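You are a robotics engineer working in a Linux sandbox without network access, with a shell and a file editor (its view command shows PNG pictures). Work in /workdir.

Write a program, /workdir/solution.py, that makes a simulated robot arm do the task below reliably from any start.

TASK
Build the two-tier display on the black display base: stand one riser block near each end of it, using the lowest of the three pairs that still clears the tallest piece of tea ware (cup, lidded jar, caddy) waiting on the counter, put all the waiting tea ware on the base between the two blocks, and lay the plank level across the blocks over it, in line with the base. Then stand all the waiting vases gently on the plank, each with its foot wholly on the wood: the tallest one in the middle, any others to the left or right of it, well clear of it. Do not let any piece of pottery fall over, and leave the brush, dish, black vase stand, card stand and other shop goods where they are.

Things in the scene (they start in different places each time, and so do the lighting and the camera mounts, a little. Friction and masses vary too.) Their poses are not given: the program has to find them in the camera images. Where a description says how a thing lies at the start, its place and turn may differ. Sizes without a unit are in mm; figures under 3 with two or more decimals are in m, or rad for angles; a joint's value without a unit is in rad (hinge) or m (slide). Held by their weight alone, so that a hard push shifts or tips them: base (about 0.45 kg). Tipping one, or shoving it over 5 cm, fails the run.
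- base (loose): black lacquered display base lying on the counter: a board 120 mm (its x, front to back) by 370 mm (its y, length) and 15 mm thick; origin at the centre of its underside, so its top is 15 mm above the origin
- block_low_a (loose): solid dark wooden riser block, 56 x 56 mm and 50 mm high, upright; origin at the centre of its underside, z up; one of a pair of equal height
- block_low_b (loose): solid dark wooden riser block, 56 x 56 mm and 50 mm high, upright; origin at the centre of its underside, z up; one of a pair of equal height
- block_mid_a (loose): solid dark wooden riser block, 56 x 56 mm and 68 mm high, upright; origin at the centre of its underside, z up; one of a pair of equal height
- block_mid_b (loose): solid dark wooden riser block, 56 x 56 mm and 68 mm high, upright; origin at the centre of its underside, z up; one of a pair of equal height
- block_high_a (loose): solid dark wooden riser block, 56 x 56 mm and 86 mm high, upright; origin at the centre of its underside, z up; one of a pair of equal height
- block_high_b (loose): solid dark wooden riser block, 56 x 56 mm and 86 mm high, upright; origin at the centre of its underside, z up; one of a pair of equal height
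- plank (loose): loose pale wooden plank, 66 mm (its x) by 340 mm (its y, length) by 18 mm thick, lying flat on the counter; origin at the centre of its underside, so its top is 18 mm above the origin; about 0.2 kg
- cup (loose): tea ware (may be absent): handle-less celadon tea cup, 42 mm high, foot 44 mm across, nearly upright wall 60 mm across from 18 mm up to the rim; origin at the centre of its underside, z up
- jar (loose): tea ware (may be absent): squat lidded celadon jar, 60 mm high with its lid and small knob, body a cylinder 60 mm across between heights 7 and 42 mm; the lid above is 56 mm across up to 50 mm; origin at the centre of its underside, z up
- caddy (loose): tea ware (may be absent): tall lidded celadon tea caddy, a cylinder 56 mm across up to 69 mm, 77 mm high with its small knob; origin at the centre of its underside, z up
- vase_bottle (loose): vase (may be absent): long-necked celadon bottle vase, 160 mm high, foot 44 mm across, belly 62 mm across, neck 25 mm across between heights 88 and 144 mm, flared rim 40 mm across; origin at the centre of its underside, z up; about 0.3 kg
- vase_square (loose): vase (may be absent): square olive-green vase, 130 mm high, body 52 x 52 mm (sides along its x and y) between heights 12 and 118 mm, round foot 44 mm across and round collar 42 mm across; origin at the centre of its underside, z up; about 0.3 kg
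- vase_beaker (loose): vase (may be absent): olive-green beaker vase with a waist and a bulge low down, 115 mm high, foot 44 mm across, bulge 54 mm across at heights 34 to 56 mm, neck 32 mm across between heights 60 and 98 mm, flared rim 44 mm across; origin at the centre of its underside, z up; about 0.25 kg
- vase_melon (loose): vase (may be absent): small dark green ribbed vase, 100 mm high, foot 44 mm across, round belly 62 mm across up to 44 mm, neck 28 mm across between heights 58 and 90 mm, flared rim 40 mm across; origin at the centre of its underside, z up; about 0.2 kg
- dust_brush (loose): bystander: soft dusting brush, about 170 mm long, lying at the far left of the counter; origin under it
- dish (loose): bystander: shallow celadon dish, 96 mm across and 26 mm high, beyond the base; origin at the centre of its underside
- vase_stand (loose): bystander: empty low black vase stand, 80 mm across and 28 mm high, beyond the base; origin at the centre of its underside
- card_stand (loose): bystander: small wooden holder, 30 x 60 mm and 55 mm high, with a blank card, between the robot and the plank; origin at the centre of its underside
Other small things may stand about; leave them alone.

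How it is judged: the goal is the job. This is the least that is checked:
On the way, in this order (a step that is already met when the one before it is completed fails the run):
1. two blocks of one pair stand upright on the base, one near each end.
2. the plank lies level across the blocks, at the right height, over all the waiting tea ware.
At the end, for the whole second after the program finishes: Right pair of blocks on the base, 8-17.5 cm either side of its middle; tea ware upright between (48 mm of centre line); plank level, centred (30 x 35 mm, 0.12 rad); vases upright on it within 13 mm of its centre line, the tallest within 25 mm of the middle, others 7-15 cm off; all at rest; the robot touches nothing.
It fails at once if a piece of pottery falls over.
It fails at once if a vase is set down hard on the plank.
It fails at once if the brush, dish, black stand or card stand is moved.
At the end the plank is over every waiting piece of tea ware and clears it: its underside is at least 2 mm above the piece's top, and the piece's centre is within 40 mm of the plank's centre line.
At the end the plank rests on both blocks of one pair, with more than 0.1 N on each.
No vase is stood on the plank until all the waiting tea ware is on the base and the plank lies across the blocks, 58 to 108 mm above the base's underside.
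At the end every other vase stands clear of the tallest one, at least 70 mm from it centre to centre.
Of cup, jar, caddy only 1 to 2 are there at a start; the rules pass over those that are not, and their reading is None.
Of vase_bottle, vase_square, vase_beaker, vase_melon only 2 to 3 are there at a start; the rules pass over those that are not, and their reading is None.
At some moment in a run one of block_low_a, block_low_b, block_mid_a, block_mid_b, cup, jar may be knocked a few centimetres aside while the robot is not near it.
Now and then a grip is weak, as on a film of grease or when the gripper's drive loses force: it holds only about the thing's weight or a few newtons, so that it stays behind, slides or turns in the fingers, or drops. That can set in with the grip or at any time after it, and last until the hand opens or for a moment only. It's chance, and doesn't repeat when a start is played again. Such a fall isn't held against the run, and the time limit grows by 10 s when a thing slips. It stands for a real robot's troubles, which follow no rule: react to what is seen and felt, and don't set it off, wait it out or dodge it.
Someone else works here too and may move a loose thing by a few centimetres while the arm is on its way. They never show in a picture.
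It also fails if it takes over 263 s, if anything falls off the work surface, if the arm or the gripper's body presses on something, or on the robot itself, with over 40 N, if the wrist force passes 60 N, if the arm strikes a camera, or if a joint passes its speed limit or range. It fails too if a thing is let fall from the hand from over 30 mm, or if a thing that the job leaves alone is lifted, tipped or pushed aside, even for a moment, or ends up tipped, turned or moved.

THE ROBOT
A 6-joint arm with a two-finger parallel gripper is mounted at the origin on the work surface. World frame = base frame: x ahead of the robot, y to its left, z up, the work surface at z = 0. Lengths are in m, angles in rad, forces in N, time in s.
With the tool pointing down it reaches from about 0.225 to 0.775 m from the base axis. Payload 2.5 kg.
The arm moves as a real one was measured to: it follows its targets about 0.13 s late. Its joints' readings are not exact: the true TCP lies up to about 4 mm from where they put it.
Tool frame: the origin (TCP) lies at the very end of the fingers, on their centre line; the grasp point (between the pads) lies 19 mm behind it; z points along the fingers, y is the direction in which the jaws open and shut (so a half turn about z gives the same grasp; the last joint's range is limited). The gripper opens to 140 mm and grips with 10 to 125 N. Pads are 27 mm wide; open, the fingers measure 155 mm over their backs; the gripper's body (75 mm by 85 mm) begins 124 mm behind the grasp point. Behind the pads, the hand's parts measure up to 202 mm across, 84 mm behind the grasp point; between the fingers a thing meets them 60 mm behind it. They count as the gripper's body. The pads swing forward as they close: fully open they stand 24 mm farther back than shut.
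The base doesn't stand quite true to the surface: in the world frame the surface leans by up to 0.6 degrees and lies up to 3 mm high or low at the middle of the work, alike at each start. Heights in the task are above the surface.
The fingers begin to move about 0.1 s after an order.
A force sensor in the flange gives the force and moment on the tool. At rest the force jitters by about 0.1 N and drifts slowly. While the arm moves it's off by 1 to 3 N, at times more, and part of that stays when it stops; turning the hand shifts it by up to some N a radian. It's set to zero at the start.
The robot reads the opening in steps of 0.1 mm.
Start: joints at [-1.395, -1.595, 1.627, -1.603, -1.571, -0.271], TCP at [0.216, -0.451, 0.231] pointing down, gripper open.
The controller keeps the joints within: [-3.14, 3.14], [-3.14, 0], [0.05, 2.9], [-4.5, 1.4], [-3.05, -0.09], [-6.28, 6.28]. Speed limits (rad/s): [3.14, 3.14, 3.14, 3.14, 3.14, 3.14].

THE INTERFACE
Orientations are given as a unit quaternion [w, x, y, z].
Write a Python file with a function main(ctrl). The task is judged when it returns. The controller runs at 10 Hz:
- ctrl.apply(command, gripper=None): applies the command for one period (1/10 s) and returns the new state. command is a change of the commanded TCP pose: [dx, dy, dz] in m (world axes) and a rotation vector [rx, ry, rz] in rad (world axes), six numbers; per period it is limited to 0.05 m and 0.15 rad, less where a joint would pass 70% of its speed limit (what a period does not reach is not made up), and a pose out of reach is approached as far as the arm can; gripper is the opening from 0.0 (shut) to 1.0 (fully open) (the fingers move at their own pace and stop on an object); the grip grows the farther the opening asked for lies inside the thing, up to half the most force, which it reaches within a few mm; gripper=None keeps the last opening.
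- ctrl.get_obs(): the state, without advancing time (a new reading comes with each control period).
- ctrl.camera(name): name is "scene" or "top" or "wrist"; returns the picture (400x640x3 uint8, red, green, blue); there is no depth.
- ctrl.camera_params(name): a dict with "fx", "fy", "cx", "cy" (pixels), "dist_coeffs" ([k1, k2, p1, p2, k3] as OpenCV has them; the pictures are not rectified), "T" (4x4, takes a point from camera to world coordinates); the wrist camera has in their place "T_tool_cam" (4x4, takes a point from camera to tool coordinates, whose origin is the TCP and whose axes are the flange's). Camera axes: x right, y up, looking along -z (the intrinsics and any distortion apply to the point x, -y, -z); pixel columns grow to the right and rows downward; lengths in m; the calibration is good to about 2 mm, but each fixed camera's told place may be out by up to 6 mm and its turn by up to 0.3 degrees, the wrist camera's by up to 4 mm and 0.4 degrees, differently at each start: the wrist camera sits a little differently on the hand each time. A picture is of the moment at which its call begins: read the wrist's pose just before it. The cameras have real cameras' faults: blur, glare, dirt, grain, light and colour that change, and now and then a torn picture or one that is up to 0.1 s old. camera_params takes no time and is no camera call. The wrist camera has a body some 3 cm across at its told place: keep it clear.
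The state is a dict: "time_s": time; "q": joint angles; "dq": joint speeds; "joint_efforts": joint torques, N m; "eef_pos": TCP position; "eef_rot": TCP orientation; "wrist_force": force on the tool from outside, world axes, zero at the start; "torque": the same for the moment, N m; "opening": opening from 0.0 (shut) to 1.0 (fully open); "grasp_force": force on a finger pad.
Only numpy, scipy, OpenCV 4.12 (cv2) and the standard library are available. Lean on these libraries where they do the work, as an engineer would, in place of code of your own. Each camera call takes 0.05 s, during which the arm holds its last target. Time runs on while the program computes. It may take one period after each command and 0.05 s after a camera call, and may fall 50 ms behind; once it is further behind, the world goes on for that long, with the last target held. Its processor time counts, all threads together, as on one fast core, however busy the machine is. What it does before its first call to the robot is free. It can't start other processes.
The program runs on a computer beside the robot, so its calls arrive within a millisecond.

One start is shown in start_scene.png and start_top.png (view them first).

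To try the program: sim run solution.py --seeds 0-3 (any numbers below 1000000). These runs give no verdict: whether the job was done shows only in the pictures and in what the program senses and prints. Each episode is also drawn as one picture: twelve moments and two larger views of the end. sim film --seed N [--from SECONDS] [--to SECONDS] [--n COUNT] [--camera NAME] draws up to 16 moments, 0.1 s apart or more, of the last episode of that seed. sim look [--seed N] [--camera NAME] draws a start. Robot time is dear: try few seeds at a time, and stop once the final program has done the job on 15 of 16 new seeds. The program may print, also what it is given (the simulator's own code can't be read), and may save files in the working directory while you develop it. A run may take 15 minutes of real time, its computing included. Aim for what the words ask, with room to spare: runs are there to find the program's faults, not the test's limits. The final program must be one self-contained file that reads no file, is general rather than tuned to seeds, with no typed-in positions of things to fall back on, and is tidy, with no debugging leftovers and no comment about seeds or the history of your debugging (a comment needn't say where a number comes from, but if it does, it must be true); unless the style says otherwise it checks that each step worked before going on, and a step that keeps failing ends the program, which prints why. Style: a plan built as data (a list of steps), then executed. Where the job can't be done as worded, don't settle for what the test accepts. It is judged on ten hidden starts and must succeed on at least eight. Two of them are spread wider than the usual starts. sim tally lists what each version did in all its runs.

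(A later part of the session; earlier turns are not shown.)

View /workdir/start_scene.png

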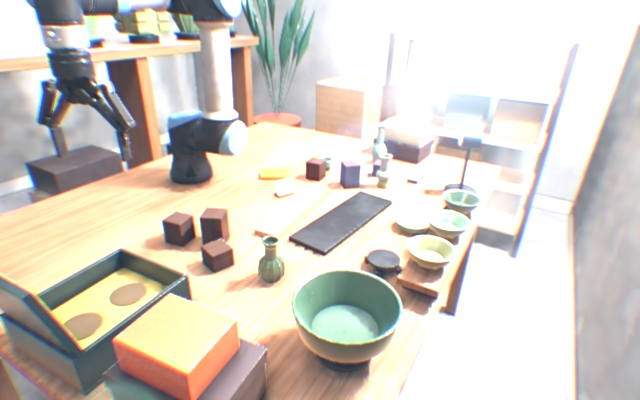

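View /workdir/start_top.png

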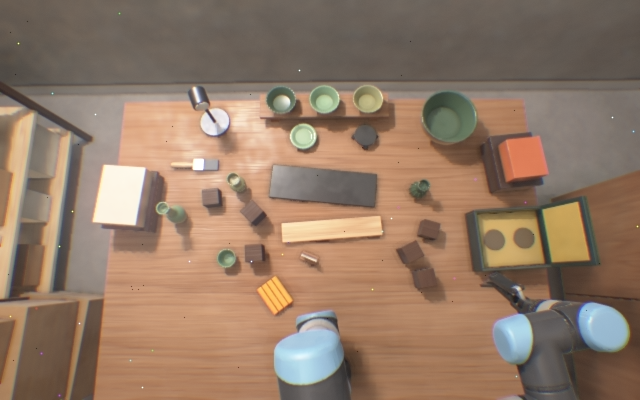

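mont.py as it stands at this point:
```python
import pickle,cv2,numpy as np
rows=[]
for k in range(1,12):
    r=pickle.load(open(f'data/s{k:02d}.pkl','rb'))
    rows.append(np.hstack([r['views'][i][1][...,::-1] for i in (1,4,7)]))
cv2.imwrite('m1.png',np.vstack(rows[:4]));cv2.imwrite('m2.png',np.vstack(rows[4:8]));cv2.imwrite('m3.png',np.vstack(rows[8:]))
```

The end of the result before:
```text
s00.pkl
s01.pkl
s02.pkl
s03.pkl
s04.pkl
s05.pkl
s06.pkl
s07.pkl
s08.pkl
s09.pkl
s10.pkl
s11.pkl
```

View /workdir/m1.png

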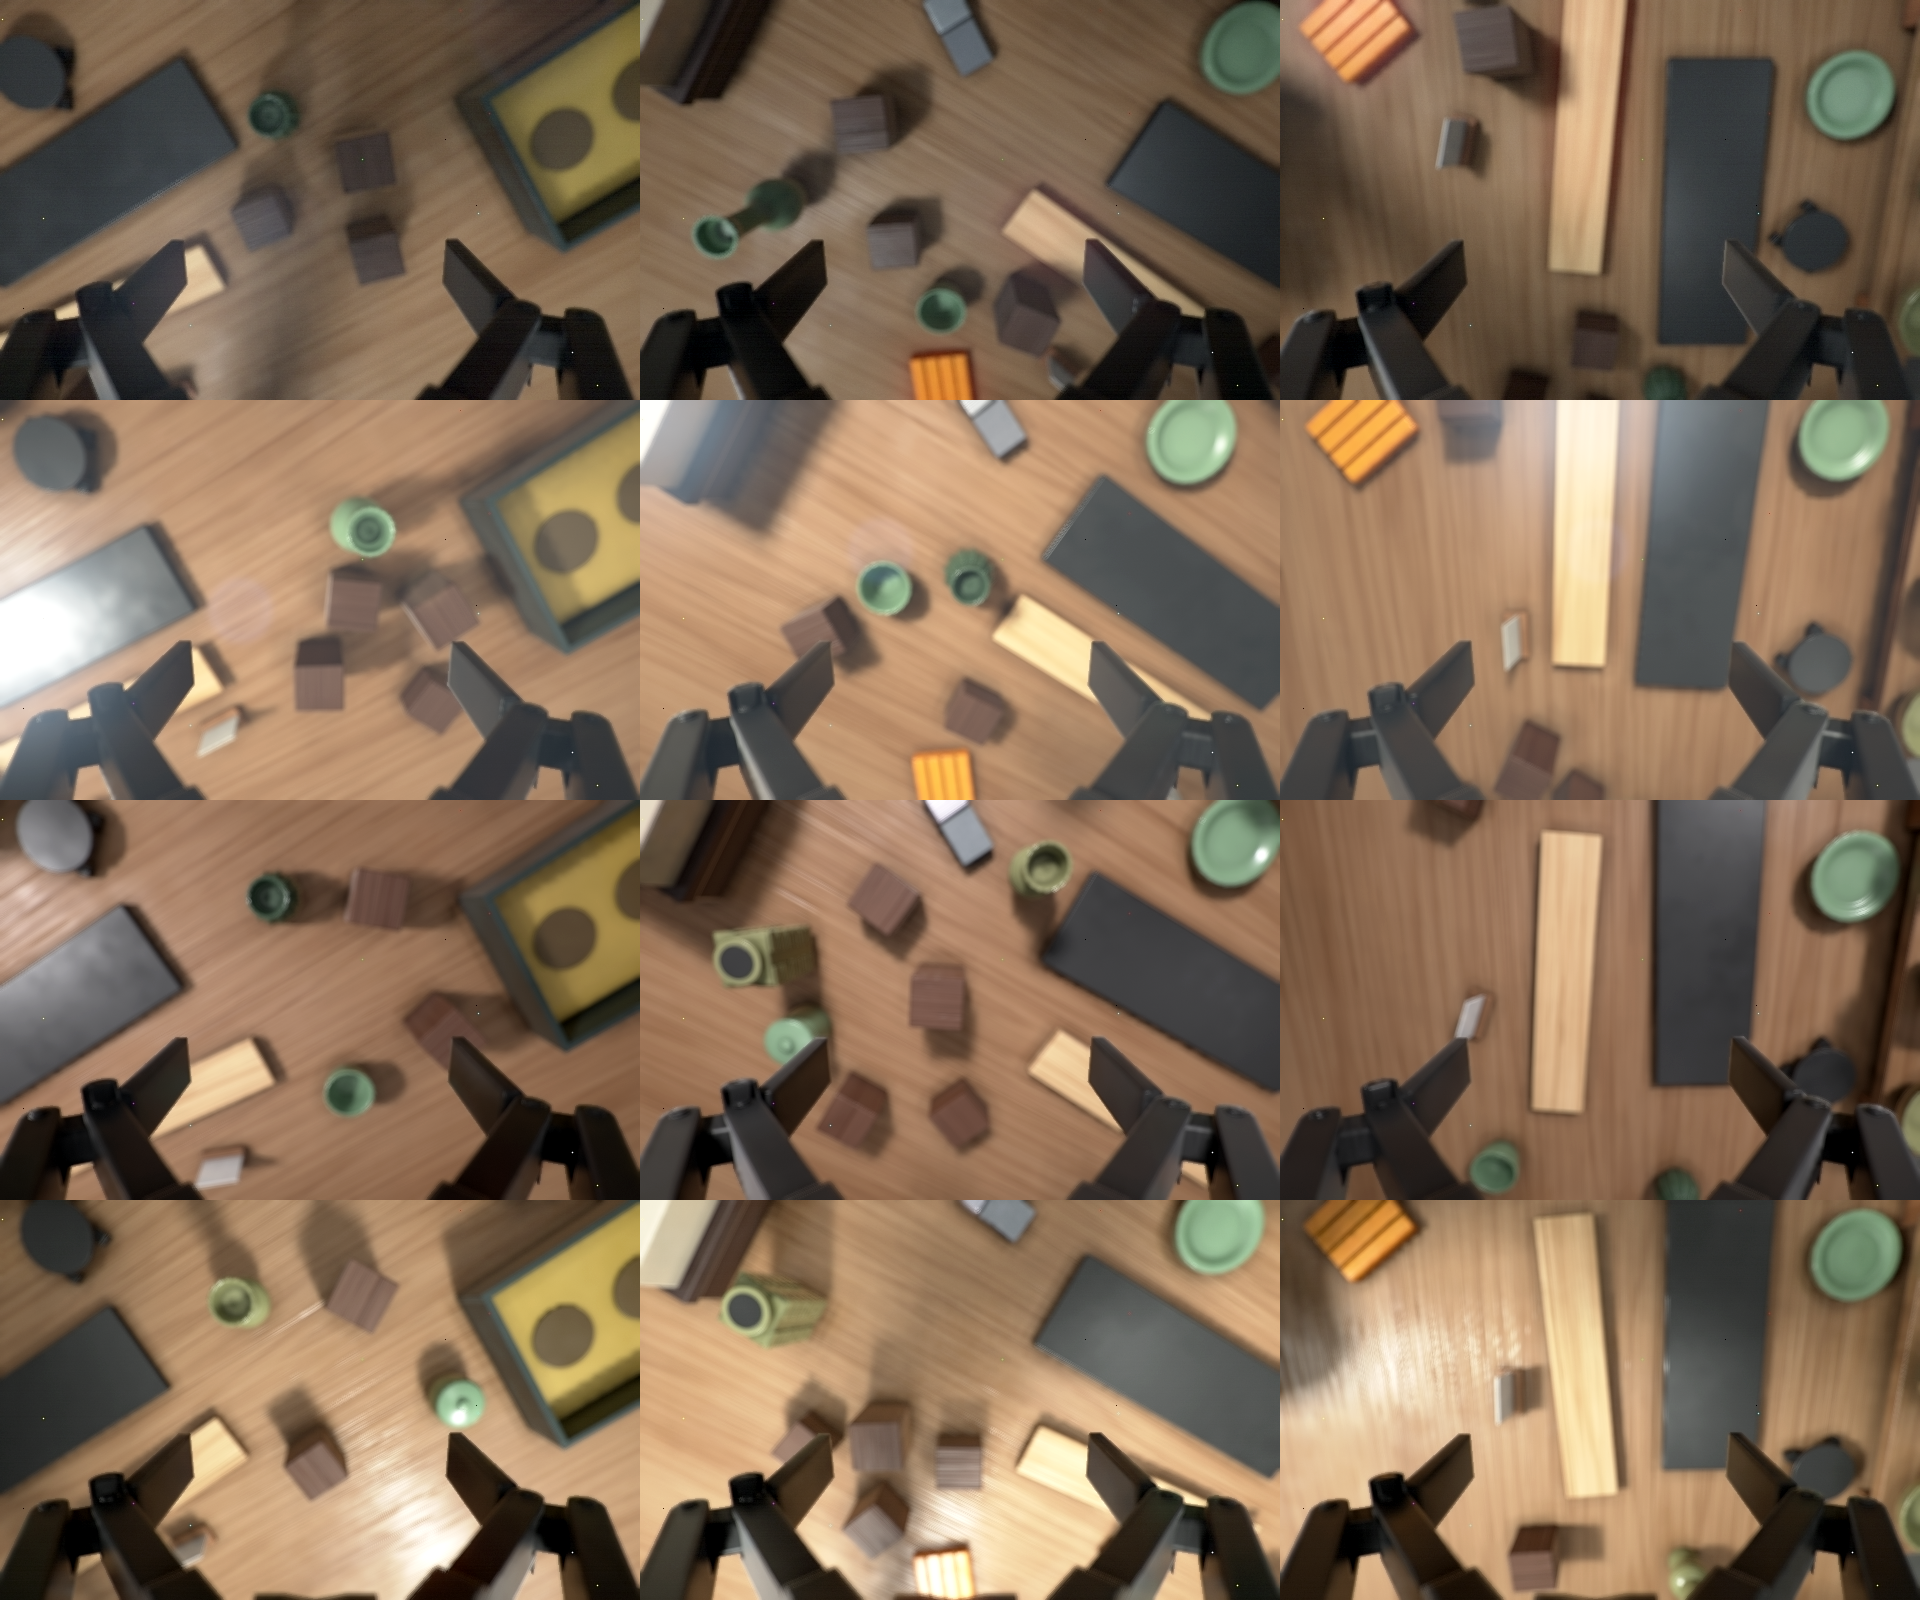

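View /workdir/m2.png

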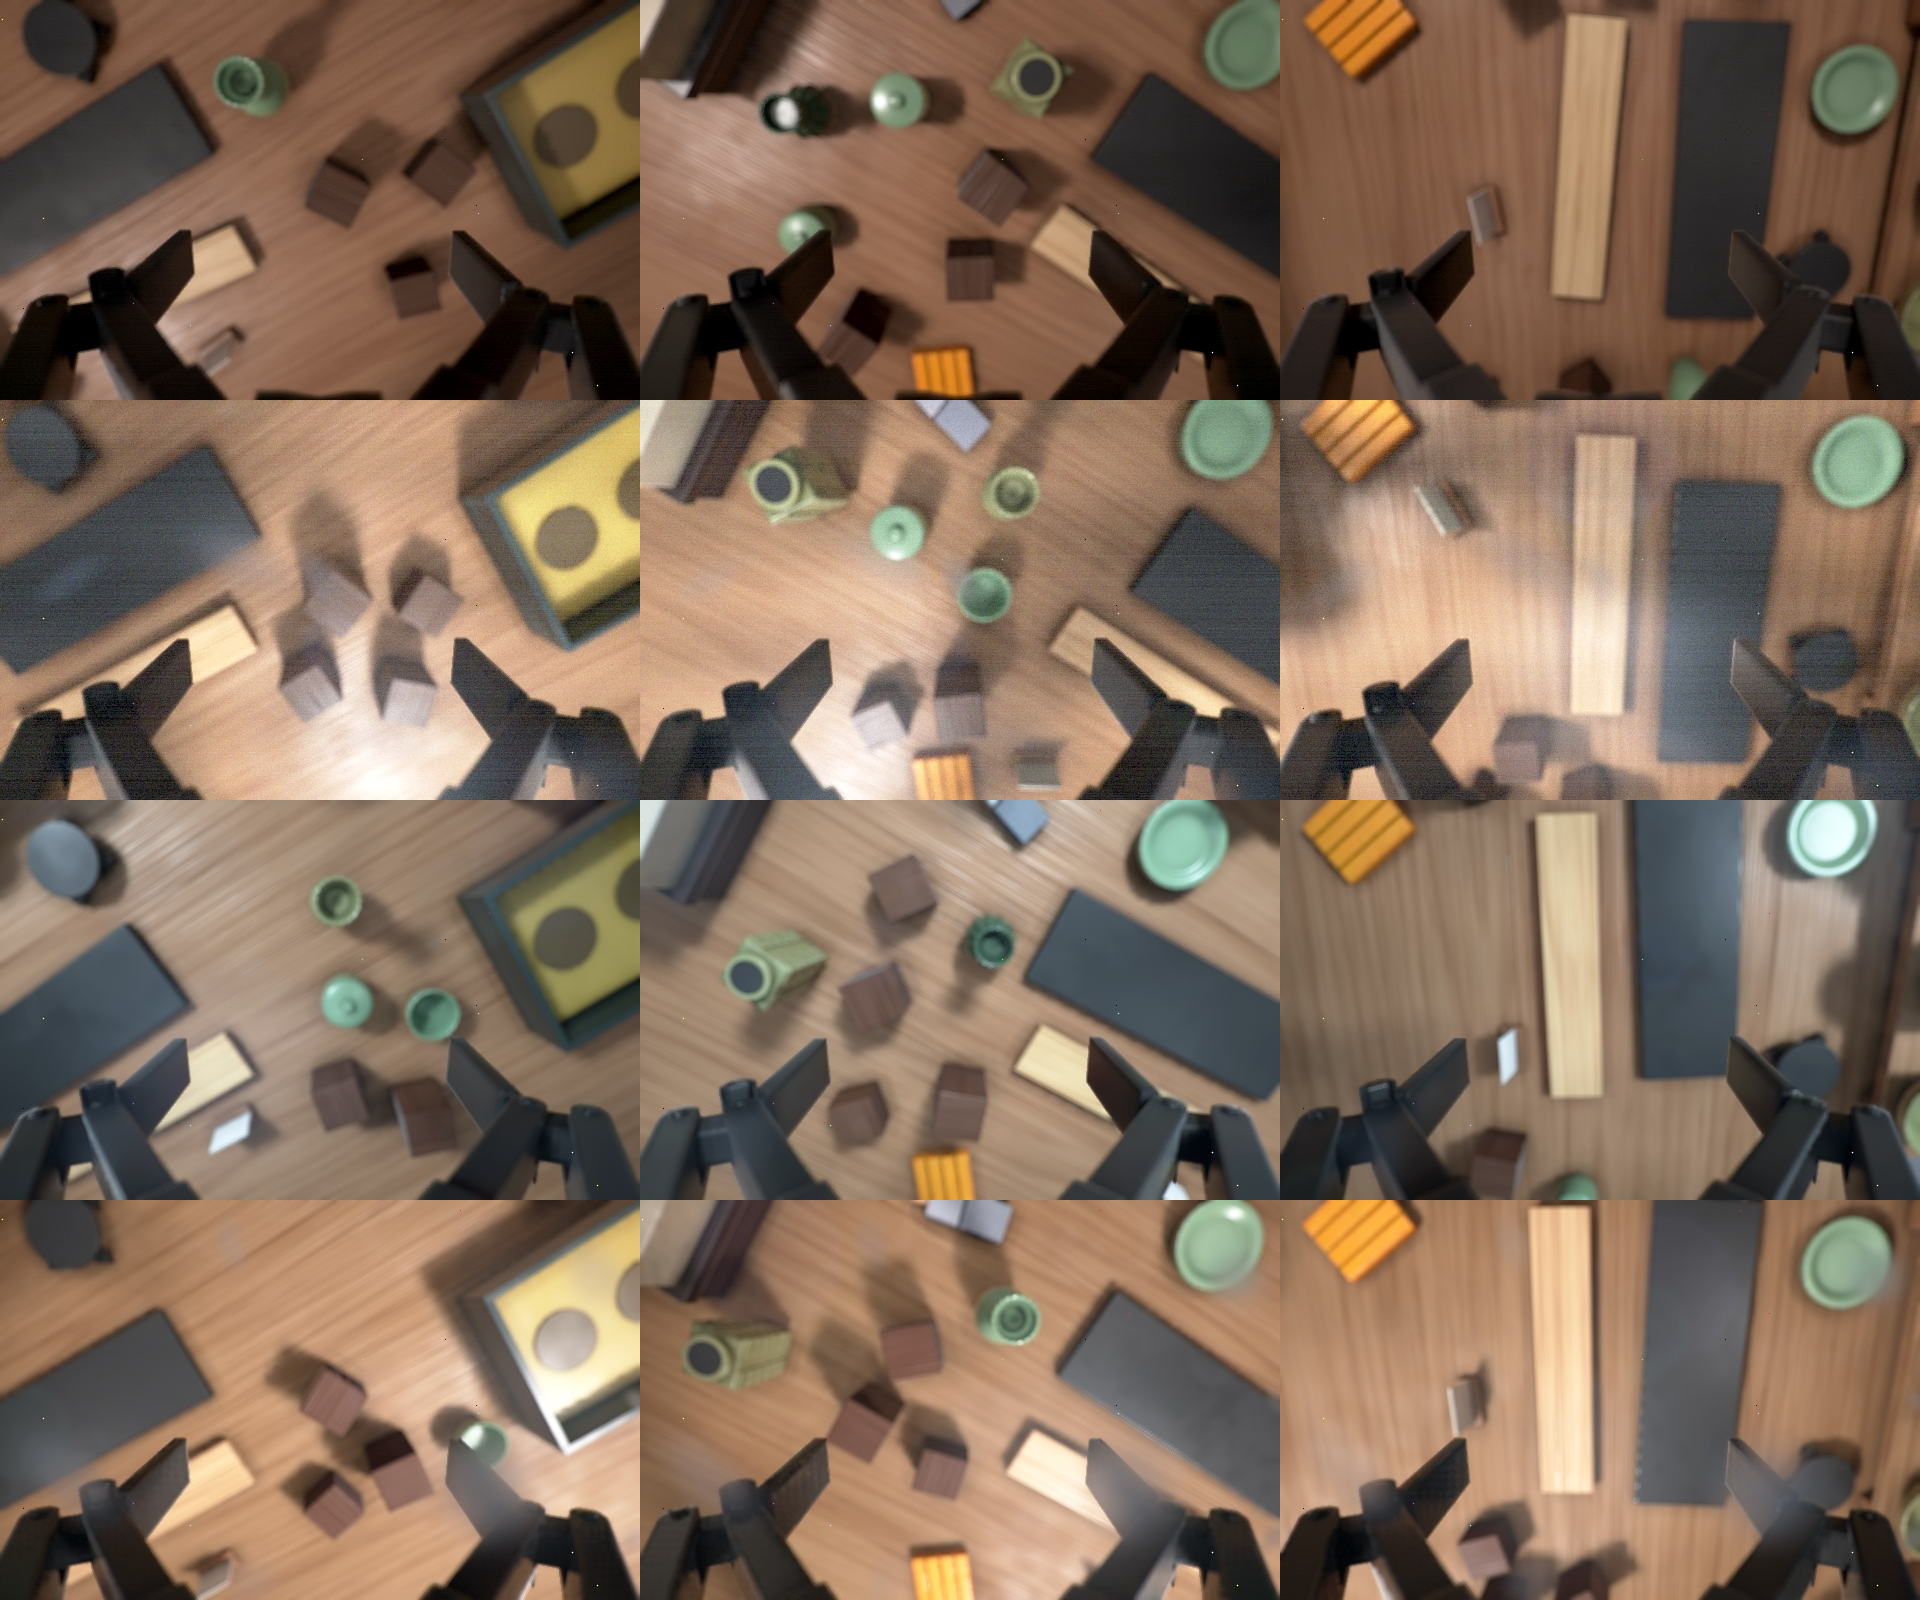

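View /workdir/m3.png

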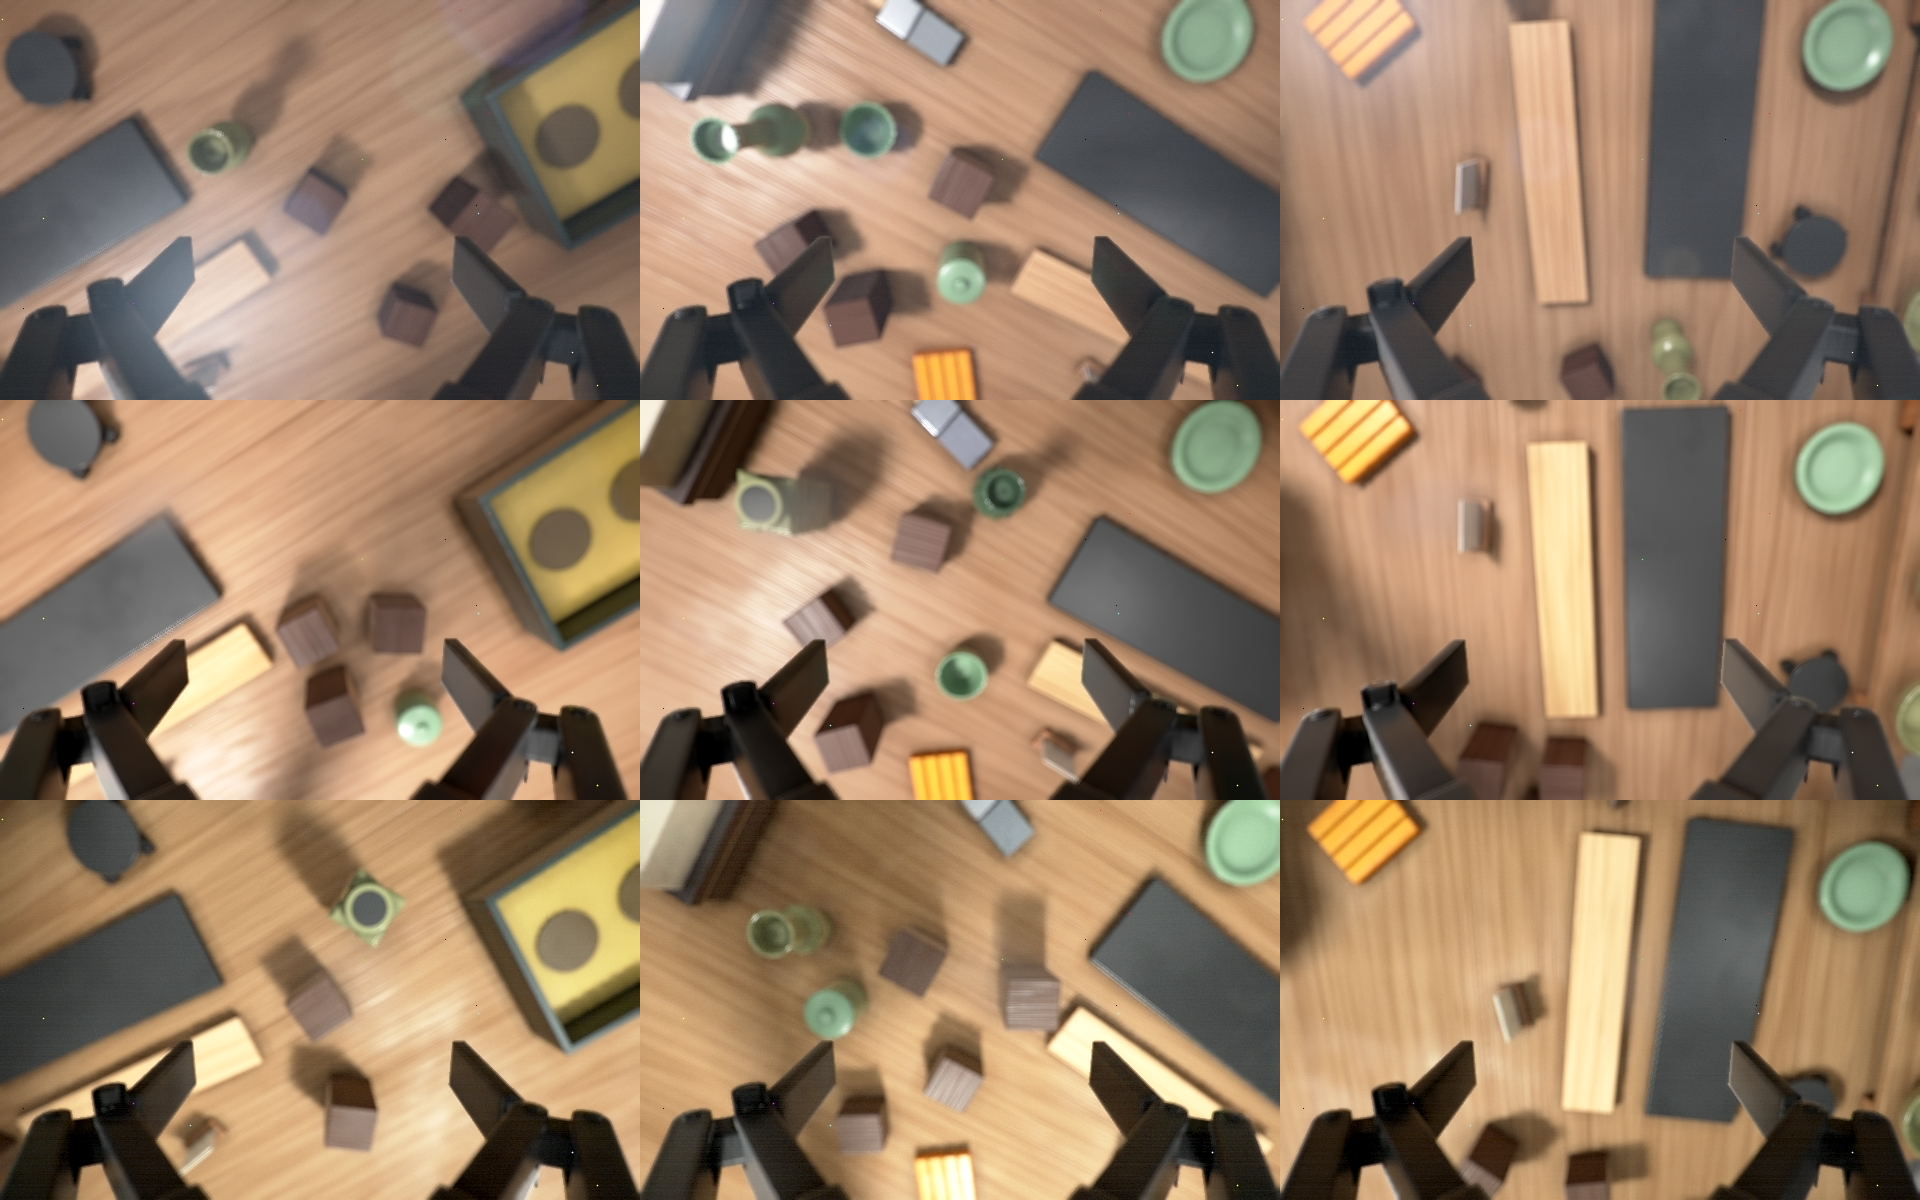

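```bash
cd /workdir; cat > vision.py <<'E'
from dataclasses import dataclass, replace
from functools import lru_cache

import cv2
import numpy as np
from scipy.optimize import least_squares
from scipy.spatial.transform import Rotation

MM = 1e-3
UP = np.array([0.0, 0.0, 1.0])


# ---------------------------------------------------------------- shapes

class Shape:
    """A solid made of a box and/or a turned profile. Arguments in mm, attributes in m.

    box: (x size, y size, bottom, top); profile: (height, diameter) pairs;
    face: height of the flat top or rim that shows from above;
    grip: (height of the fingertips, width between the pads) when it is held.
    """

    def __init__(self, colour, height, grip, box=None, profile=None, face=None):
        self.colour = colour
        self.height = height * MM
        self.face = (face or height) * MM
        self.grip_height, self.grip_width = np.array(grip) * MM
        self.half = self.span = self.rings = None
        self.radius = 0.0
        if profile:
            z, across = np.array(profile, float).T
            levels = np.union1d(z, np.arange(z[0], z[-1], 8.0))
            self.rings = np.c_[levels, np.interp(levels, z, across) / 2] * MM
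            self.radius = self.rings[:, 1].max()
        if box:
            self.half, self.span = np.array(box[:2]) * MM / 2, np.array(box[2:]) * MM
            self.radius = self.half.min()
        self.long = bool(box) and box[0] != box[1]
        self.symmetry = 0.0 if not box else np.pi if self.long else np.pi / 2


SHAPES = {
    "base": Shape("black", 15, (0, 120), box=(120, 370, 0, 15)),
    "plank": Shape("pale", 18, (4, 66), box=(66, 340, 0, 18)),
    "block_low": Shape("brown", 50, (20, 56), box=(56, 56, 0, 50)),
    "block_mid": Shape("brown", 68, (32, 56), box=(56, 56, 0, 68)),
    "block_high": Shape("brown", 86, (48, 56), box=(56, 56, 0, 86)),
    "cup": Shape("green", 42, (14, 60), profile=[(0, 44), (18, 58), (42, 60)]),
    "jar": Shape("green", 60, (14, 60), face=48, profile=[(0, 48), (7, 60), (42, 60), (48, 56)]),
    "caddy": Shape("green", 77, (30, 56), face=68, profile=[(0, 54), (4, 56), (68, 56)]),
    "vase_bottle": Shape("green", 160, (110, 40), profile=[
        (0, 44), (15, 57), (35, 62), (55, 56), (75, 36), (88, 25), (144, 25), (160, 40)]),
    "vase_square": Shape("green", 130, (80, 52), box=(52, 52, 12, 118), profile=[(118, 42), (130, 42)]),
    "vase_beaker": Shape("green", 115, (42, 54), profile=[
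        (0, 44), (24, 36), (34, 50), (45, 54), (56, 46), (60, 32), (98, 32), (115, 44)]),
    "vase_melon": Shape("green", 100, (28, 62), profile=[
        (0, 44), (14, 58), (28, 62), (44, 54), (58, 28), (90, 28), (100, 40)]),
}
BLOCKS = ("block_low", "block_mid", "block_high")
TEA_WARE = ("cup", "jar", "caddy")
VASES = ("vase_bottle", "vase_square", "vase_beaker", "vase_melon")


def turn(yaw):
    c, s = np.cos(yaw), np.sin(yaw)
    return np.array([[c, -s, 0.0], [s, c, 0.0], [0.0, 0.0, 1.0]])


def wrap(angle, period):
    return (angle + period / 2) % period - period / 2


@dataclass(eq=False)
class Thing:
    kind: str
    xy: np.ndarray
    yaw: float = 0.0
    level: float = 0.0  # height of its underside above the counter
    score: float = 0.0  # how well it last matched the pictures

    @property
    def shape(self):
        return SHAPES[self.kind]

    @property
    def top(self):
        return self.level + self.shape.height

    def local(self, xy):
        return (xy - self.xy) @ turn(self.yaw)[:2, :2]

    def world(self, xy):
        return self.xy + np.asarray(xy) @ turn(self.yaw)[:2, :2].T

    def plan_distance(self, xy):
        """Distance from its footprint, negative inside."""
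        shape, local = self.shape, self.local(xy)
        if shape.half is None:
            return np.linalg.norm(local, axis=-1) - shape.radius
        out = np.abs(local) - shape.half
        return np.linalg.norm(np.maximum(out, 0), axis=-1) + np.minimum(out.max(axis=-1), 0)


def box_edges(half, span, eye):
    """Points and directions on the edges of a box that an eye above it sees."""
    corners = np.array([[1, -1], [1, 1], [-1, 1], [-1, -1]]) * half
    facing = [eye[0] > half[0], eye[1] > half[1], eye[0] < -half[0], eye[1] < -half[1]]
    edges = []
    for i in range(4):
        a, b = corners[i], corners[(i + 1) % 4]
        edges.append(((*a, span[1]), (*b, span[1])))
        if span[1] - span[0] > 0.03:
            if facing[i]:
                edges.append(((*a, span[0]), (*b, span[0])))
            if facing[i] != facing[i - 1]:
                edges.append(((*a, span[0]), (*a, span[1])))
    points, tangents = [], []
    for a, b in np.array(edges):
        length = np.linalg.norm(b - a)
        count = 3 if a[2] != b[2] else int(5 + length / 0.03)
        points.append(a + np.outer((np.arange(count) + 1) / (count + 1), b - a))
        tangents.append(np.tile((b - a) / length, (count, 1)))
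    return np.vstack(points), np.vstack(tangents)


def turned_edges(rings, eye):
    """Points and directions on the rim and the silhouette of a turned profile."""
    angles = np.arctan2(eye[1], eye[0]) + np.arange(24) * np.pi / 12
    radial = np.c_[np.cos(angles), np.sin(angles)]
    scale = eye[2] / (eye[2] - rings[:, 0])
    centres, radii = np.outer(1 - scale, eye[:2]), rings[:, 1] * scale
    cast = centres[:, None] + radii[:, None, None] * radial
    depth = (radii - np.linalg.norm(cast[:, :, None] - centres, axis=-1)).max(axis=-1)
    keep = depth < 0.3 * MM
    keep[:-1] &= cast_apart(cast[:-1], keep[:-1])
    keep[-1] = True
    ring, at = np.nonzero(keep)
    points = np.c_[rings[ring, 1, None] * radial[at], rings[ring, 0]]
    return points, np.c_[-radial[at, 1], radial[at, 0], np.zeros(len(at))]


def cast_apart(cast, keep):
    """Thins out kept points so that no two fall in the same 6 mm cell."""
    cells = np.round(cast / 0.006) @ [1, 1000]
    cells[~keep] = -1e9
    first = np.zeros(keep.size, bool)
    first[np.unique(cells, return_index=True)[1]] = True
    return first.reshape(keep.shape)


def outline(shape, eye):
    parts = []
    if shape.half is not None:
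        parts.append(box_edges(shape.half, shape.span, eye))
    if shape.rings is not None:
        parts.append(turned_edges(shape.rings[-1:] if parts else shape.rings, eye))
    return np.vstack([p for p, _ in parts]), np.vstack([t for _, t in parts])


# ---------------------------------------------------------------- pictures

FINGER_MASK = np.array([(0, 345), (15, 298), (75, 292), (84, 266), (120, 268), (168, 220),
                        (204, 220), (204, 300), (178, 335), (226, 384), (320, 380), (320, 400), (0, 400)])
EDGE_CONTRAST = 0.045  # log-colour slope per pixel that counts as half an edge


class Rig:
    """The wrist camera's model and the counter's plane, both refined from pictures."""

    def __init__(self, params):
        self.K = np.array([[params["fx"], 0, params["cx"]], [0, params["fy"], params["cy"]], [0, 0, 1]])
        self.maps = cv2.initUndistortRectifyMap(
            self.K, np.asarray(params["dist_coeffs"]), None, self.K, (640, 400), cv2.CV_32FC1)
        self.told_mount = np.asarray(params["T_tool_cam"]) @ np.diag([1.0, -1.0, -1.0, 1.0])
        self.clear = np.zeros((400, 640), np.float32)
        self.clear[4:-4, 4:-4] = 1
        for side in (FINGER_MASK, FINGER_MASK * [-1, 1] + [640, 0]):
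            cv2.fillPoly(self.clear, [side.astype(np.int32)], 0)
        self.adjust(np.zeros(9))

    def adjust(self, errors):
        """errors: the mount's shift (3) and turn (3), the counter's height (1) and slopes (2)."""
        self.errors = errors
        self.mount = self.told_mount.copy()
        self.mount[:3, 3] += errors[:3]
        self.mount[:3, :3] = Rotation.from_rotvec(errors[3:6]).as_matrix() @ self.mount[:3, :3]
        self.counter = np.eye(4)
        self.counter[:3, :3] = Rotation.from_rotvec([errors[8], -errors[7], 0]).as_matrix()
        self.counter[2, 3] = errors[6] - 0.5 * errors[7]


class View:
    """One wrist picture. All points given to it are in the counter's frame."""

    def __init__(self, rig, picture, tool):
        self.rig, self.tool = rig, tool
        flat = cv2.remap(cv2.medianBlur(picture, 3), *rig.maps, cv2.INTER_LINEAR, borderMode=cv2.BORDER_REPLICATE)
        smooth = cv2.GaussianBlur(flat.astype(np.float32), (0, 0), 1.0)
        logs = cv2.log(smooth + 0.2 * float(np.median(smooth[:240:4, ::4])))
        # Channels: lightness, greenness, yellowness.
        self.colour = cv2.transform(logs, np.array([[1 / 3, 1 / 3, 1 / 3], [-2.0, 2.0, 0], [0, 2.0, -2.0]]))
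        self.wood = np.median(self.colour[::4, ::4][rig.clear[::4, ::4] > 0], axis=0)
        self.edges = edge_field(self.colour, 1.0)
        self.aim()

    def aim(self):
        pose = np.linalg.inv(self.rig.counter) @ self.tool @ self.rig.mount
        self.eye = pose[:3, 3]
        self.P = self.rig.K @ np.linalg.inv(pose)[:3]

    def project(self, points):
        h = points @ self.P[:, :3].T + self.P[:, 3]
        return h[..., :2] / np.maximum(h[..., 2:], 1e-3)

    def shows(self, pixels):
        return sample(self.rig.clear, pixels[None])[0] > 0.99


def sample(image, pixels):
    return cv2.remap(image, np.ascontiguousarray(pixels, np.float32), None, cv2.INTER_LINEAR)


def edge_field(colour, pixel):
    """Per pixel, the squared colour slope as a vector at twice the edge normal's angle."""
    gx = cv2.Sobel(colour, cv2.CV_32F, 1, 0, scale=1 / (8 * pixel * EDGE_CONTRAST))
    gy = cv2.Sobel(colour, cv2.CV_32F, 0, 1, scale=1 / (8 * pixel * EDGE_CONTRAST))
    total = np.ones((1, 3))
    return cv2.merge([cv2.transform(gx * gx - gy * gy, total), cv2.transform(2 * gx * gy, total)])


def doubled(normals):
    x, y = normals[..., 0], normals[..., 1]
    return np.stack([x * x - y * y, 2 * x * y], axis=-1)


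def hidden(points, eye, others):
    """Which points lie behind one of the other things."""
    result = np.zeros(len(points), bool)
    for other in others:
        shape = other.shape
        if shape.half is None:
            heights, radii = (shape.rings[::-2] + [other.level, 0]).T
        else:
            heights = other.level + np.linspace(shape.height, 0, 2 if shape.long else 6)
        along = (heights[:, None] - points[:, 2]) / (eye[2] - points[:, 2])
        rays = points[:, :2] + along[..., None] * (eye[:2] - points[:, :2])
        if shape.half is None:
            inside = np.linalg.norm(rays - other.xy, axis=-1) < radii[:, None] + 3 * MM
        else:
            inside = (np.abs(other.local(rays)) < shape.half + 3 * MM).all(axis=-1)
        result |= (inside & (along > 0.005)).any(axis=0)
    return result


def placed(thing, local):
    return local @ turn(thing.yaw).T + [*thing.xy, thing.level]


@dataclass
class Match:
    """Outline points of one thing in one view, and the picture edges found for them."""
    view: View
    local: np.ndarray
    normal: np.ndarray
    found: np.ndarray
    weight: np.ndarray
    fit: np.ndarray

    def residual(self, points):
        return ((self.view.project(points) - self.found) * self.normal).sum(axis=1)


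def find_edges(image, pixels, normals, reach):
    """Looks along each normal for the nearest strong edge: (place, strength, closeness of fit)."""
    steps = np.arange(-reach - 1, reach + 2.0)
    field = sample(image, pixels[:, None] + steps[:, None] * normals[:, None])
    power = np.maximum((field * doubled(normals)[:, None]).sum(axis=-1), 0)
    slope = np.sqrt(power)
    before, here, after = slope[:, :-2], slope[:, 1:-1], slope[:, 2:]
    offset = steps[1:-1] + np.clip((after - before) / np.maximum(2 * (2 * here - before - after), 1e-6), -1, 1)
    strength = np.where((here >= before) & (here > after), here ** 2 / (here ** 2 + 0.5), 0)
    pick = np.arange(len(pixels)), np.argmax(strength * np.exp(-0.5 * (offset / (0.6 * reach)) ** 2), axis=1)
    offset, strength = offset[pick], strength[pick]
    return pixels + offset[:, None] * normals, strength, strength * np.exp(-0.5 * (offset / 1.6) ** 2)


def match(thing, view, others, reach):
    centre = view.project(np.array([*thing.xy, thing.top]))
    if np.any(np.abs(centre - [320, 200]) > np.array([340, 220]) + 150 * thing.shape.long):
        return None
    local, tangents = outline(thing.shape, (view.eye - [*thing.xy, thing.level]) @ turn(thing.yaw))
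    points = placed(thing, local)
    pixels = view.project(points)
    along = view.project(placed(thing, local + MM * tangents)) - pixels
    length = np.linalg.norm(along, axis=1)
    keep = view.shows(pixels) & (length > 0.1) & ~hidden(points, view.eye, others)
    if keep.sum() < 8:
        return None
    normals = along[keep, ::-1] * [1, -1] / length[keep, None]
    return Match(view, local[keep], normals, *find_edges(view.edges, pixels[keep], normals, reach))


def matches(thing, views, others, reach):
    near = [o for o in others if o is not thing and o.top > thing.level + MM
            and (thing.shape.long or o.plan_distance(thing.xy) < 0.13)]
    return [m for m in (match(thing, view, near, reach) for view in views) if m]


def refine(thing, views, others=(), reaches=(6, 4, 3)):
    """Slides and turns the thing until its outline lies on the pictures' edges, and scores it."""
    for reach in reaches:
        found = matches(thing, views, others, reach)
        if not found:
            thing.score = 0.0
            return thing
        rows = []
        for m in found:
            points = placed(thing, m.local)
            swing = np.cross(UP, points - [*thing.xy, 0]) / 0.05 * bool(thing.shape.symmetry)
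            r = m.residual(points)
            rows.append(np.c_[r, np.transpose([m.residual(points + MM * d) - r for d in ([1, 0, 0], [0, 1, 0], swing)])])
        rows, weight = np.vstack(rows), np.concatenate([m.weight for m in found])
        r, J, step = rows[:, 0], rows[:, 1:], np.zeros(3)
        for spread in (reach, reach / 2, 1.5):
            w = weight / (1 + ((r + J @ step) / spread) ** 2) ** 2
            step = -np.linalg.solve(J.T @ (w[:, None] * J) + 0.1 * np.eye(3), J.T @ (w * r))
        thing.xy, thing.yaw = thing.xy + MM * step[:2], thing.yaw + MM * step[2] / 0.05
    fit = np.concatenate([m.fit for m in found])
    thing.score = fit.sum() / (len(fit) + 6)
    return thing


@lru_cache(maxsize=None)
def template(kind, yaw, cell):
    """The edge field that a thing's top face leaves in a plan of its own height."""
    shape = SHAPES[kind]
    if shape.half is None:
        angles = np.arange(64) * np.pi / 32
        normals = np.c_[np.cos(angles), np.sin(angles)]
        points = normals * shape.rings[-1, 1]
    else:
        sides = np.array([[1, 0], [0, 1], [-1, 0], [0, -1]])
        normals = np.repeat(sides, 60, axis=0)
        points = (normals + normals[:, ::-1] * np.tile(np.linspace(-0.9, 0.9, 60), 4)[:, None]) * shape.half
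        points, normals = (v @ turn(yaw)[:2, :2].T for v in (points, normals))
    cells = np.round(points / cell).astype(int)
    pad = np.abs(cells).max(axis=0)
    kernel = np.zeros((2 * pad[1] + 1, 2 * pad[0] + 1, 2), np.float32)
    np.add.at(kernel, tuple((cells + pad).T[::-1]), doubled(normals) / len(points))
    return kernel


def plan_view(view, image, corner, size, cell, height):
    to_counter = np.array([[cell, 0, corner[0]], [0, cell, corner[1]], [0, 0, height], [0, 0, 1]])
    return cv2.warpPerspective(image, view.P @ to_counter, size, flags=cv2.INTER_LINEAR | cv2.WARP_INVERSE_MAP,
                               borderMode=cv2.BORDER_REPLICATE)


def candidates(kind, level, views, low, high, count, yaws=None):
    """The likeliest places for a thing of this kind with its centre between two corners."""
    shape = SHAPES[kind]
    cell = (4 if shape.long else 2.5) * MM
    margin = 0.19 if shape.long else 0.045
    corner = np.asarray(low) - margin
    size = tuple(int(n) for n in (np.asarray(high) + margin - corner) / cell)
    height = level + (shape.face if shape.half is None else shape.span[1])
    total, seen = np.zeros((*size[::-1], 2), np.float32), np.full(size[::-1], 0.5, np.float32)
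    for view in views:
        shown = plan_view(view, view.rig.clear, corner, size, cell, height)
        field = edge_field(plan_view(view, view.colour, corner, size, cell, height), 0.6 * cell / MM)
        total += field * (shown / (1 + cv2.magnitude(*cv2.split(field))))[..., None]
        seen += shown
    total /= seen[..., None]
    if yaws is None:
        yaws = np.arange(0, shape.symmetry, 0.035 if shape.long else np.pi / 20) if shape.symmetry else [0.0]
    planes = cv2.split(total)
    scores = np.array([sum(cv2.filter2D(p, -1, k, borderType=cv2.BORDER_CONSTANT)
                           for p, k in zip(planes, cv2.split(template(kind, round(yaw, 2), cell)))) for yaw in yaws])
    pad = int(margin / cell)
    scores = scores[:, pad:-pad, pad:-pad]
    best = scores.max(axis=0)
    rows, cols = np.nonzero((best >= cv2.dilate(best, np.ones((9, 9)))) & (best > 0.05))
    order = np.argsort(-best[rows, cols])[:count]
    return [Thing(kind, corner + (np.array([c, r]) + pad) * cell, yaws[scores[:, r, c].argmax()], level, best[r, c])
            for r, c in zip(rows[order], cols[order])]


def tint(thing, views, others=()):
    """The thing's median colour less the counter's, or None if no view shows it."""
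    shape = thing.shape
    spots = np.array([(x, y) for x in (-0.6, 0, 0.6) for y in (-0.6, 0, 0.6)])
    if shape.colour == "green":
        size = shape.radius if shape.half is not None else shape.rings[-1, 1]
        local = np.vstack([np.c_[spots * size, np.full(9, shape.face * k)] for k in (0.4, 0.9)])
    else:
        local = np.c_[spots * shape.half, np.full(9, shape.height)]
    points, colours = placed(thing, local), []
    for view in views:
        pixels = view.project(points)
        keep = view.shows(pixels) & ~hidden(points, view.eye, [o for o in others if o is not thing])
        colours.append(sample(view.colour, pixels[None])[0][keep] - view.wood)
    colours = np.vstack(colours)
    return np.median(colours, axis=0) if len(colours) >= 3 else None
E
cat > dev.py <<'E'
import pickle,time,sys
from vision import *
np.set_printoptions(precision=3,suppress=True,linewidth=160)
cv2.setNumThreads(1)
def toolT(o):
    T=np.eye(4);T[:3,:3]=Rotation.from_quat(o['eef_rot'],scalar_first=True).as_matrix();T[:3,3]=o['eef_pos'];return T
def load(k):
    r=pickle.load(open(f'data/s{k:02d}.pkl','rb'));rig=Rig(r['params']['wrist'])
    vs=[]
    for o,i in r['views']:
        v=View(rig,i,toolT(o));v.pic=cv2.remap(i,*rig.maps,1)[...,::-1].copy();vs.append(v)
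    return rig,vs
def draw(v,things,s=1):
    im=cv2.resize(v.pic,None,fx=s,fy=s,interpolation=cv2.INTER_CUBIC)
    for t in things:
        for m in matches(t,[v],things,3):
            for p,f in zip(v.project(placed(t,m.local)),m.fit):
                cv2.circle(im,tuple(int(a) for a in np.round(((p+.5)*s-.5)*8)),8,(255,0,0) if f>.3 else (0,0,255),-1,shift=3)
        p=v.project(np.array([*t.xy,t.top]))*s
        if abs(p).max()<3000: cv2.putText(im,t.kind.split('_')[-1],(int(p[0])-15,int(p[1])),0,.4,(0,255,255),1)
    return im
E
cat > t1.py <<'E'
from dev import *
for k in map(int,sys.argv[1:]):
    t=time.time();rig,vs=load(k);print('seed',k,time.time()-t)
    for kind in SHAPES:
        t=time.time()
        cs=candidates(kind,0,vs,(.15,-.6),(.75,.6),2 if SHAPES[kind].long else 5 if 'block' in kind else 3);t1=time.time()
        for c in cs:
            s=c.score;refine(c,vs);print('  ',kind,c.xy,round(c.yaw,2),'%.2f %.2f'%(s,c.score),tint(c,vs))
        print('%.2f %.2f'%(t1-t,time.time()-t1))
E
python3 t1.py 1 6
```

```text
seed 1 0.1251363754272461
Traceback (most recent call last):
  File "/workdir/t1.py", line 8, in <module>
    s=c.score;refine(c,vs);print('  ',kind,c.xy,round(c.yaw,2),'%.2f %.2f'%(s,c.score),tint(c,vs))
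              ~~~~~~^^^^^^
  File "/workdir/vision.py", line 321, in refine
    rows.append(np.c_[r, np.transpose([m.residual(points + MM * d) - r for d in ([1, 0, 0], [0, 1, 0], swing)])])
                                                           ~~~^~~
TypeError: can't multiply sequence by non-int of type 'float'
```

```bash
cd /workdir; sed -i 's/for d in (\[1, 0, 0\], \[0, 1, 0\], swing)/for d in (*np.eye(3)[:2], swing)/' vision.py; python3 t1.py 1 6
```

```text
seed 1 0.11769437789916992
   base [ 0.655 -0.045] 0.01 0.75 0.62 [-0.303  0.473 -0.484]
   base [ 0.656 -0.122] 0.01 0.30 0.42 [-0.326  0.452 -0.453]
0.82 0.02
   plank [0.501 0.05 ] 3.06 0.66 0.52 [0.614 0.019 0.022]
   plank [ 0.628 -0.061] 0.01 0.37 0.38 [-0.268  0.471 -0.487]
0.88 0.02
   block_low [0.409 0.331] 0.59 0.55 0.52 [-0.304  0.07  -0.324]
   block_low [ 0.511 -0.212] 1.43 0.50 0.44 [-0.301  0.09  -0.333]
   block_low [0.365 0.24 ] 1.25 0.45 0.33 [-0.256  0.842 -0.052]
   block_low [ 0.412 -0.31 ] 1.31 0.40 0.38 [-0.412  0.109 -0.349]
   block_low [0.385 0.474] 0.2 0.35 0.31 [-0.513  0.671 -0.008]
0.19 0.04
   block_mid [ 0.412 -0.31 ] 1.32 0.59 0.54 [-0.382  0.118 -0.343]
   block_mid [0.519 0.423] 0.61 0.51 0.50 [-0.225  0.1   -0.293]
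   block_mid [0.414 0.328] 0.61 0.38 0.27 [-0.305  0.079 -0.316]
   block_mid [0.37  0.244] 0.87 0.35 0.24 [-0.223  0.819 -0.057]
   block_mid [0.404 0.145] 0.11 0.35 0.29 [-0.135  0.091 -0.33 ]
0.20 0.03
   block_high [ 0.518 -0.35 ] 1.24 0.59 0.50 [-0.383  0.097 -0.313]
   block_high [0.41  0.146] 0.06 0.49 0.44 [-0.148  0.091 -0.325]
   block_high [ 0.413 -0.311] 1.29 0.41 0.32 [-0.366  0.11  -0.341]
   block_high [0.521 0.42 ] 0.6 0.37 0.35 [-0.224  0.096 -0.283]
   block_high [ 0.438 -0.535] 0.46 0.32 0.21 [-0.172  0.119 -0.018]
0.20 0.03
   cup [0.362 0.236] 0.0 0.77 0.49 [-0.194  0.818 -0.057]
   cup [0.384 0.475] 0.0 0.53 0.45 [-0.569  0.632 -0.005]
   cup [ 0.606 -0.294] 0.0 0.50 0.31 [-0.502  0.652 -0.065]
0.07 0.02
   jar [0.364 0.237] 0.0 0.72 0.46 [-0.225  0.829 -0.059]
   jar [ 0.605 -0.293] 0.0 0.51 0.29 [-0.495  0.684 -0.077]
   jar [0.384 0.474] 0.0 0.49 0.45 [-0.568  0.652 -0.003]
0.07 0.02
   caddy [0.365 0.239] 0.0 0.54 0.37 [-0.198  0.815 -0.059]
   caddy [0.387 0.471] 0.0 0.41 0.39 [-0.532  0.659 -0.002]
   caddy [ 0.413 -0.31 ] 0.0 0.39 0.32 [-0.424  0.108 -0.34 ]
0.07 0.02
   vase_bottle [0.386 0.471] 0.0 0.70 0.44 [-0.354  0.789 -0.037]
   vase_bottle [ 0.612 -0.244] 0.0 0.34 0.18 [-0.328  0.426 -0.123]
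   vase_bottle [ 0.466 -0.492] 0.0 0.31 0.16 [-0.231  0.11  -0.027]
0.07 0.02
   vase_square [ 0.45  -0.519] 1.43 0.32 0.23 [-0.19   0.126  0.015]
   vase_square [ 0.5   -0.501] 0.07 0.31 0.34 [-0.079  0.132  0.317]
   vase_square [0.263 0.223] 0.63 0.27 0.18 [ 0.046 -0.573  0.964]
0.20 0.01
   vase_beaker [ 0.602 -0.295] 0.0 0.45 0.31 [-0.439  0.707 -0.124]
   vase_beaker [0.42  0.452] 0.0 0.42 0.26 [-0.627  0.136 -0.003]
   vase_beaker [0.386 0.476] 0.0 0.33 0.34 [-0.396  0.756 -0.037]
0.07 0.02
   vase_melon [ 0.607 -0.292] 0.0 0.62 0.35 [-0.433  0.749 -0.13 ]
   vase_melon [0.349 0.495] 0.0 0.38 0.25 [ 0.023  0.226 -0.044]
   vase_melon [0.385 0.479] 0.0 0.36 0.38 [-0.51   0.778 -0.043]
0.07 0.02
seed 6 0.12254905700683594
   base [ 0.659 -0.075] 3.12 0.70 0.67 [-0.499  0.421 -0.375]
   base [ 0.541 -0.029] 3.11 0.32 0.42 [0.087 0.037 0.044]
0.84 0.02
   plank [ 0.517 -0.013] 3.11 0.57 0.62 [0.206 0.049 0.057]
   plank [ 0.631 -0.09 ] 3.12 0.35 0.41 [-0.46   0.421 -0.386]
0.91 0.02
   block_low [0.518 0.269] 1.1 0.47 0.35 [-0.126  0.768  0.022]
   block_low [ 0.43 -0.39] 0.49 0.45 0.46 [-0.175  0.037 -0.177]
   block_low [0.51  0.516] 0.95 0.37 0.27 [-0.014  0.401  0.103]
   block_low [0.274 0.203] 0.55 0.36 0.23 [ 0.086 -0.252  0.843]
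   block_low [0.308 0.298] 0.95 0.36 0.37 [-0.034  0.15  -0.281]
0.20 0.03
   block_mid [ 0.344 -0.315] 0.81 0.46 0.43 [-0.056  0.104 -0.22 ]
   block_mid [0.513 0.512] 0.98 0.41 0.37 [-0.117  0.409  0.093]
   block_mid [0.532 0.385] 0.7 0.41 0.27 [ 0.226  0.707 -0.043]
   block_mid [ 0.414 -0.221] 0.07 0.40 0.42 [-0.02   0.07  -0.206]
   block_mid [ 0.481 -0.527] 0.08 0.31 0.28 [0.311 0.132 0.542]
0.19 0.03
   block_high [0.517 0.504] 0.93 0.43 0.45 [-0.086  0.404  0.096]
   block_high [ 0.355 -0.529] 0.09 0.36 0.25 [-0.471  0.171  0.276]
   block_high [ 0.496 -0.303] 0.4 0.35 0.39 [-0.128  0.041 -0.176]
   block_high [ 0.349 -0.314] 0.8 0.34 0.30 [-0.057  0.101 -0.217]
   block_high [0.388 0.227] 0.61 0.34 0.40 [-0.089  0.111 -0.221]
0.19 0.03
   cup [0.517 0.27 ] 0.0 0.77 0.50 [-0.147  0.74   0.015]
   cup [0.527 0.388] 0.0 0.45 0.40 [ 0.143  0.662 -0.012]
   cup [ 0.416 -0.561] 0.0 0.38 0.33 [-0.084  0.109  0.043]
0.07 0.02
   jar [0.519 0.269] 0.0 0.76 0.51 [-0.158  0.759  0.017]
   jar [0.527 0.388] 0.0 0.43 0.31 [ 0.176  0.668 -0.02 ]
   jar [0.507 0.526] 0.0 0.43 0.45 [-0.145  0.396  0.018]
0.06 0.02
   caddy [0.532 0.385] 0.0 0.73 0.58 [ 0.169  0.691 -0.02 ]
   caddy [0.515 0.273] 0.0 0.46 0.36 [-0.154  0.761  0.019]
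   caddy [0.51  0.515] 0.0 0.38 0.34 [0.003 0.397 0.055]
0.06 0.02
   vase_bottle [0.529 0.478] 0.0 0.42 0.38 [-0.291  0.391  0.098]
   vase_bottle [ 0.464 -0.496] 0.0 0.31 0.15 [-0.078  0.131  0.037]
   vase_bottle [0.546 0.375] 0.0 0.31 0.15 [ 0.029  0.617 -0.017]
0.06 0.02
   vase_square [0.523 0.491] 0.93 0.46 0.52 [-0.154  0.394  0.095]
   vase_square [ 0.449 -0.522] 1.17 0.33 0.25 [-0.069  0.112  0.063]
   vase_square [ 0.492 -0.506] 0.09 0.30 0.26 [0.235 0.142 0.521]
0.19 0.01
   vase_beaker [0.625 0.305] 0.0 0.54 0.48 [-0.156  0.393  0.151]
   vase_beaker [0.521 0.498] 0.0 0.45 0.33 [-0.172  0.394  0.086]
   vase_beaker [ 0.495 -0.503] 0.0 0.27 0.20 [0.114 0.166 0.432]
0.06 0.02
   vase_melon [0.521 0.501] 0.0 0.54 0.36 [-0.225  0.402  0.088]
   vase_melon [0.629 0.303] 0.0 0.34 0.30 [-0.188  0.394  0.154]
   vase_melon [0.53  0.377] 0.0 0.31 0.18 [ 0.209  0.689 -0.04 ]
0.06 0.02
```

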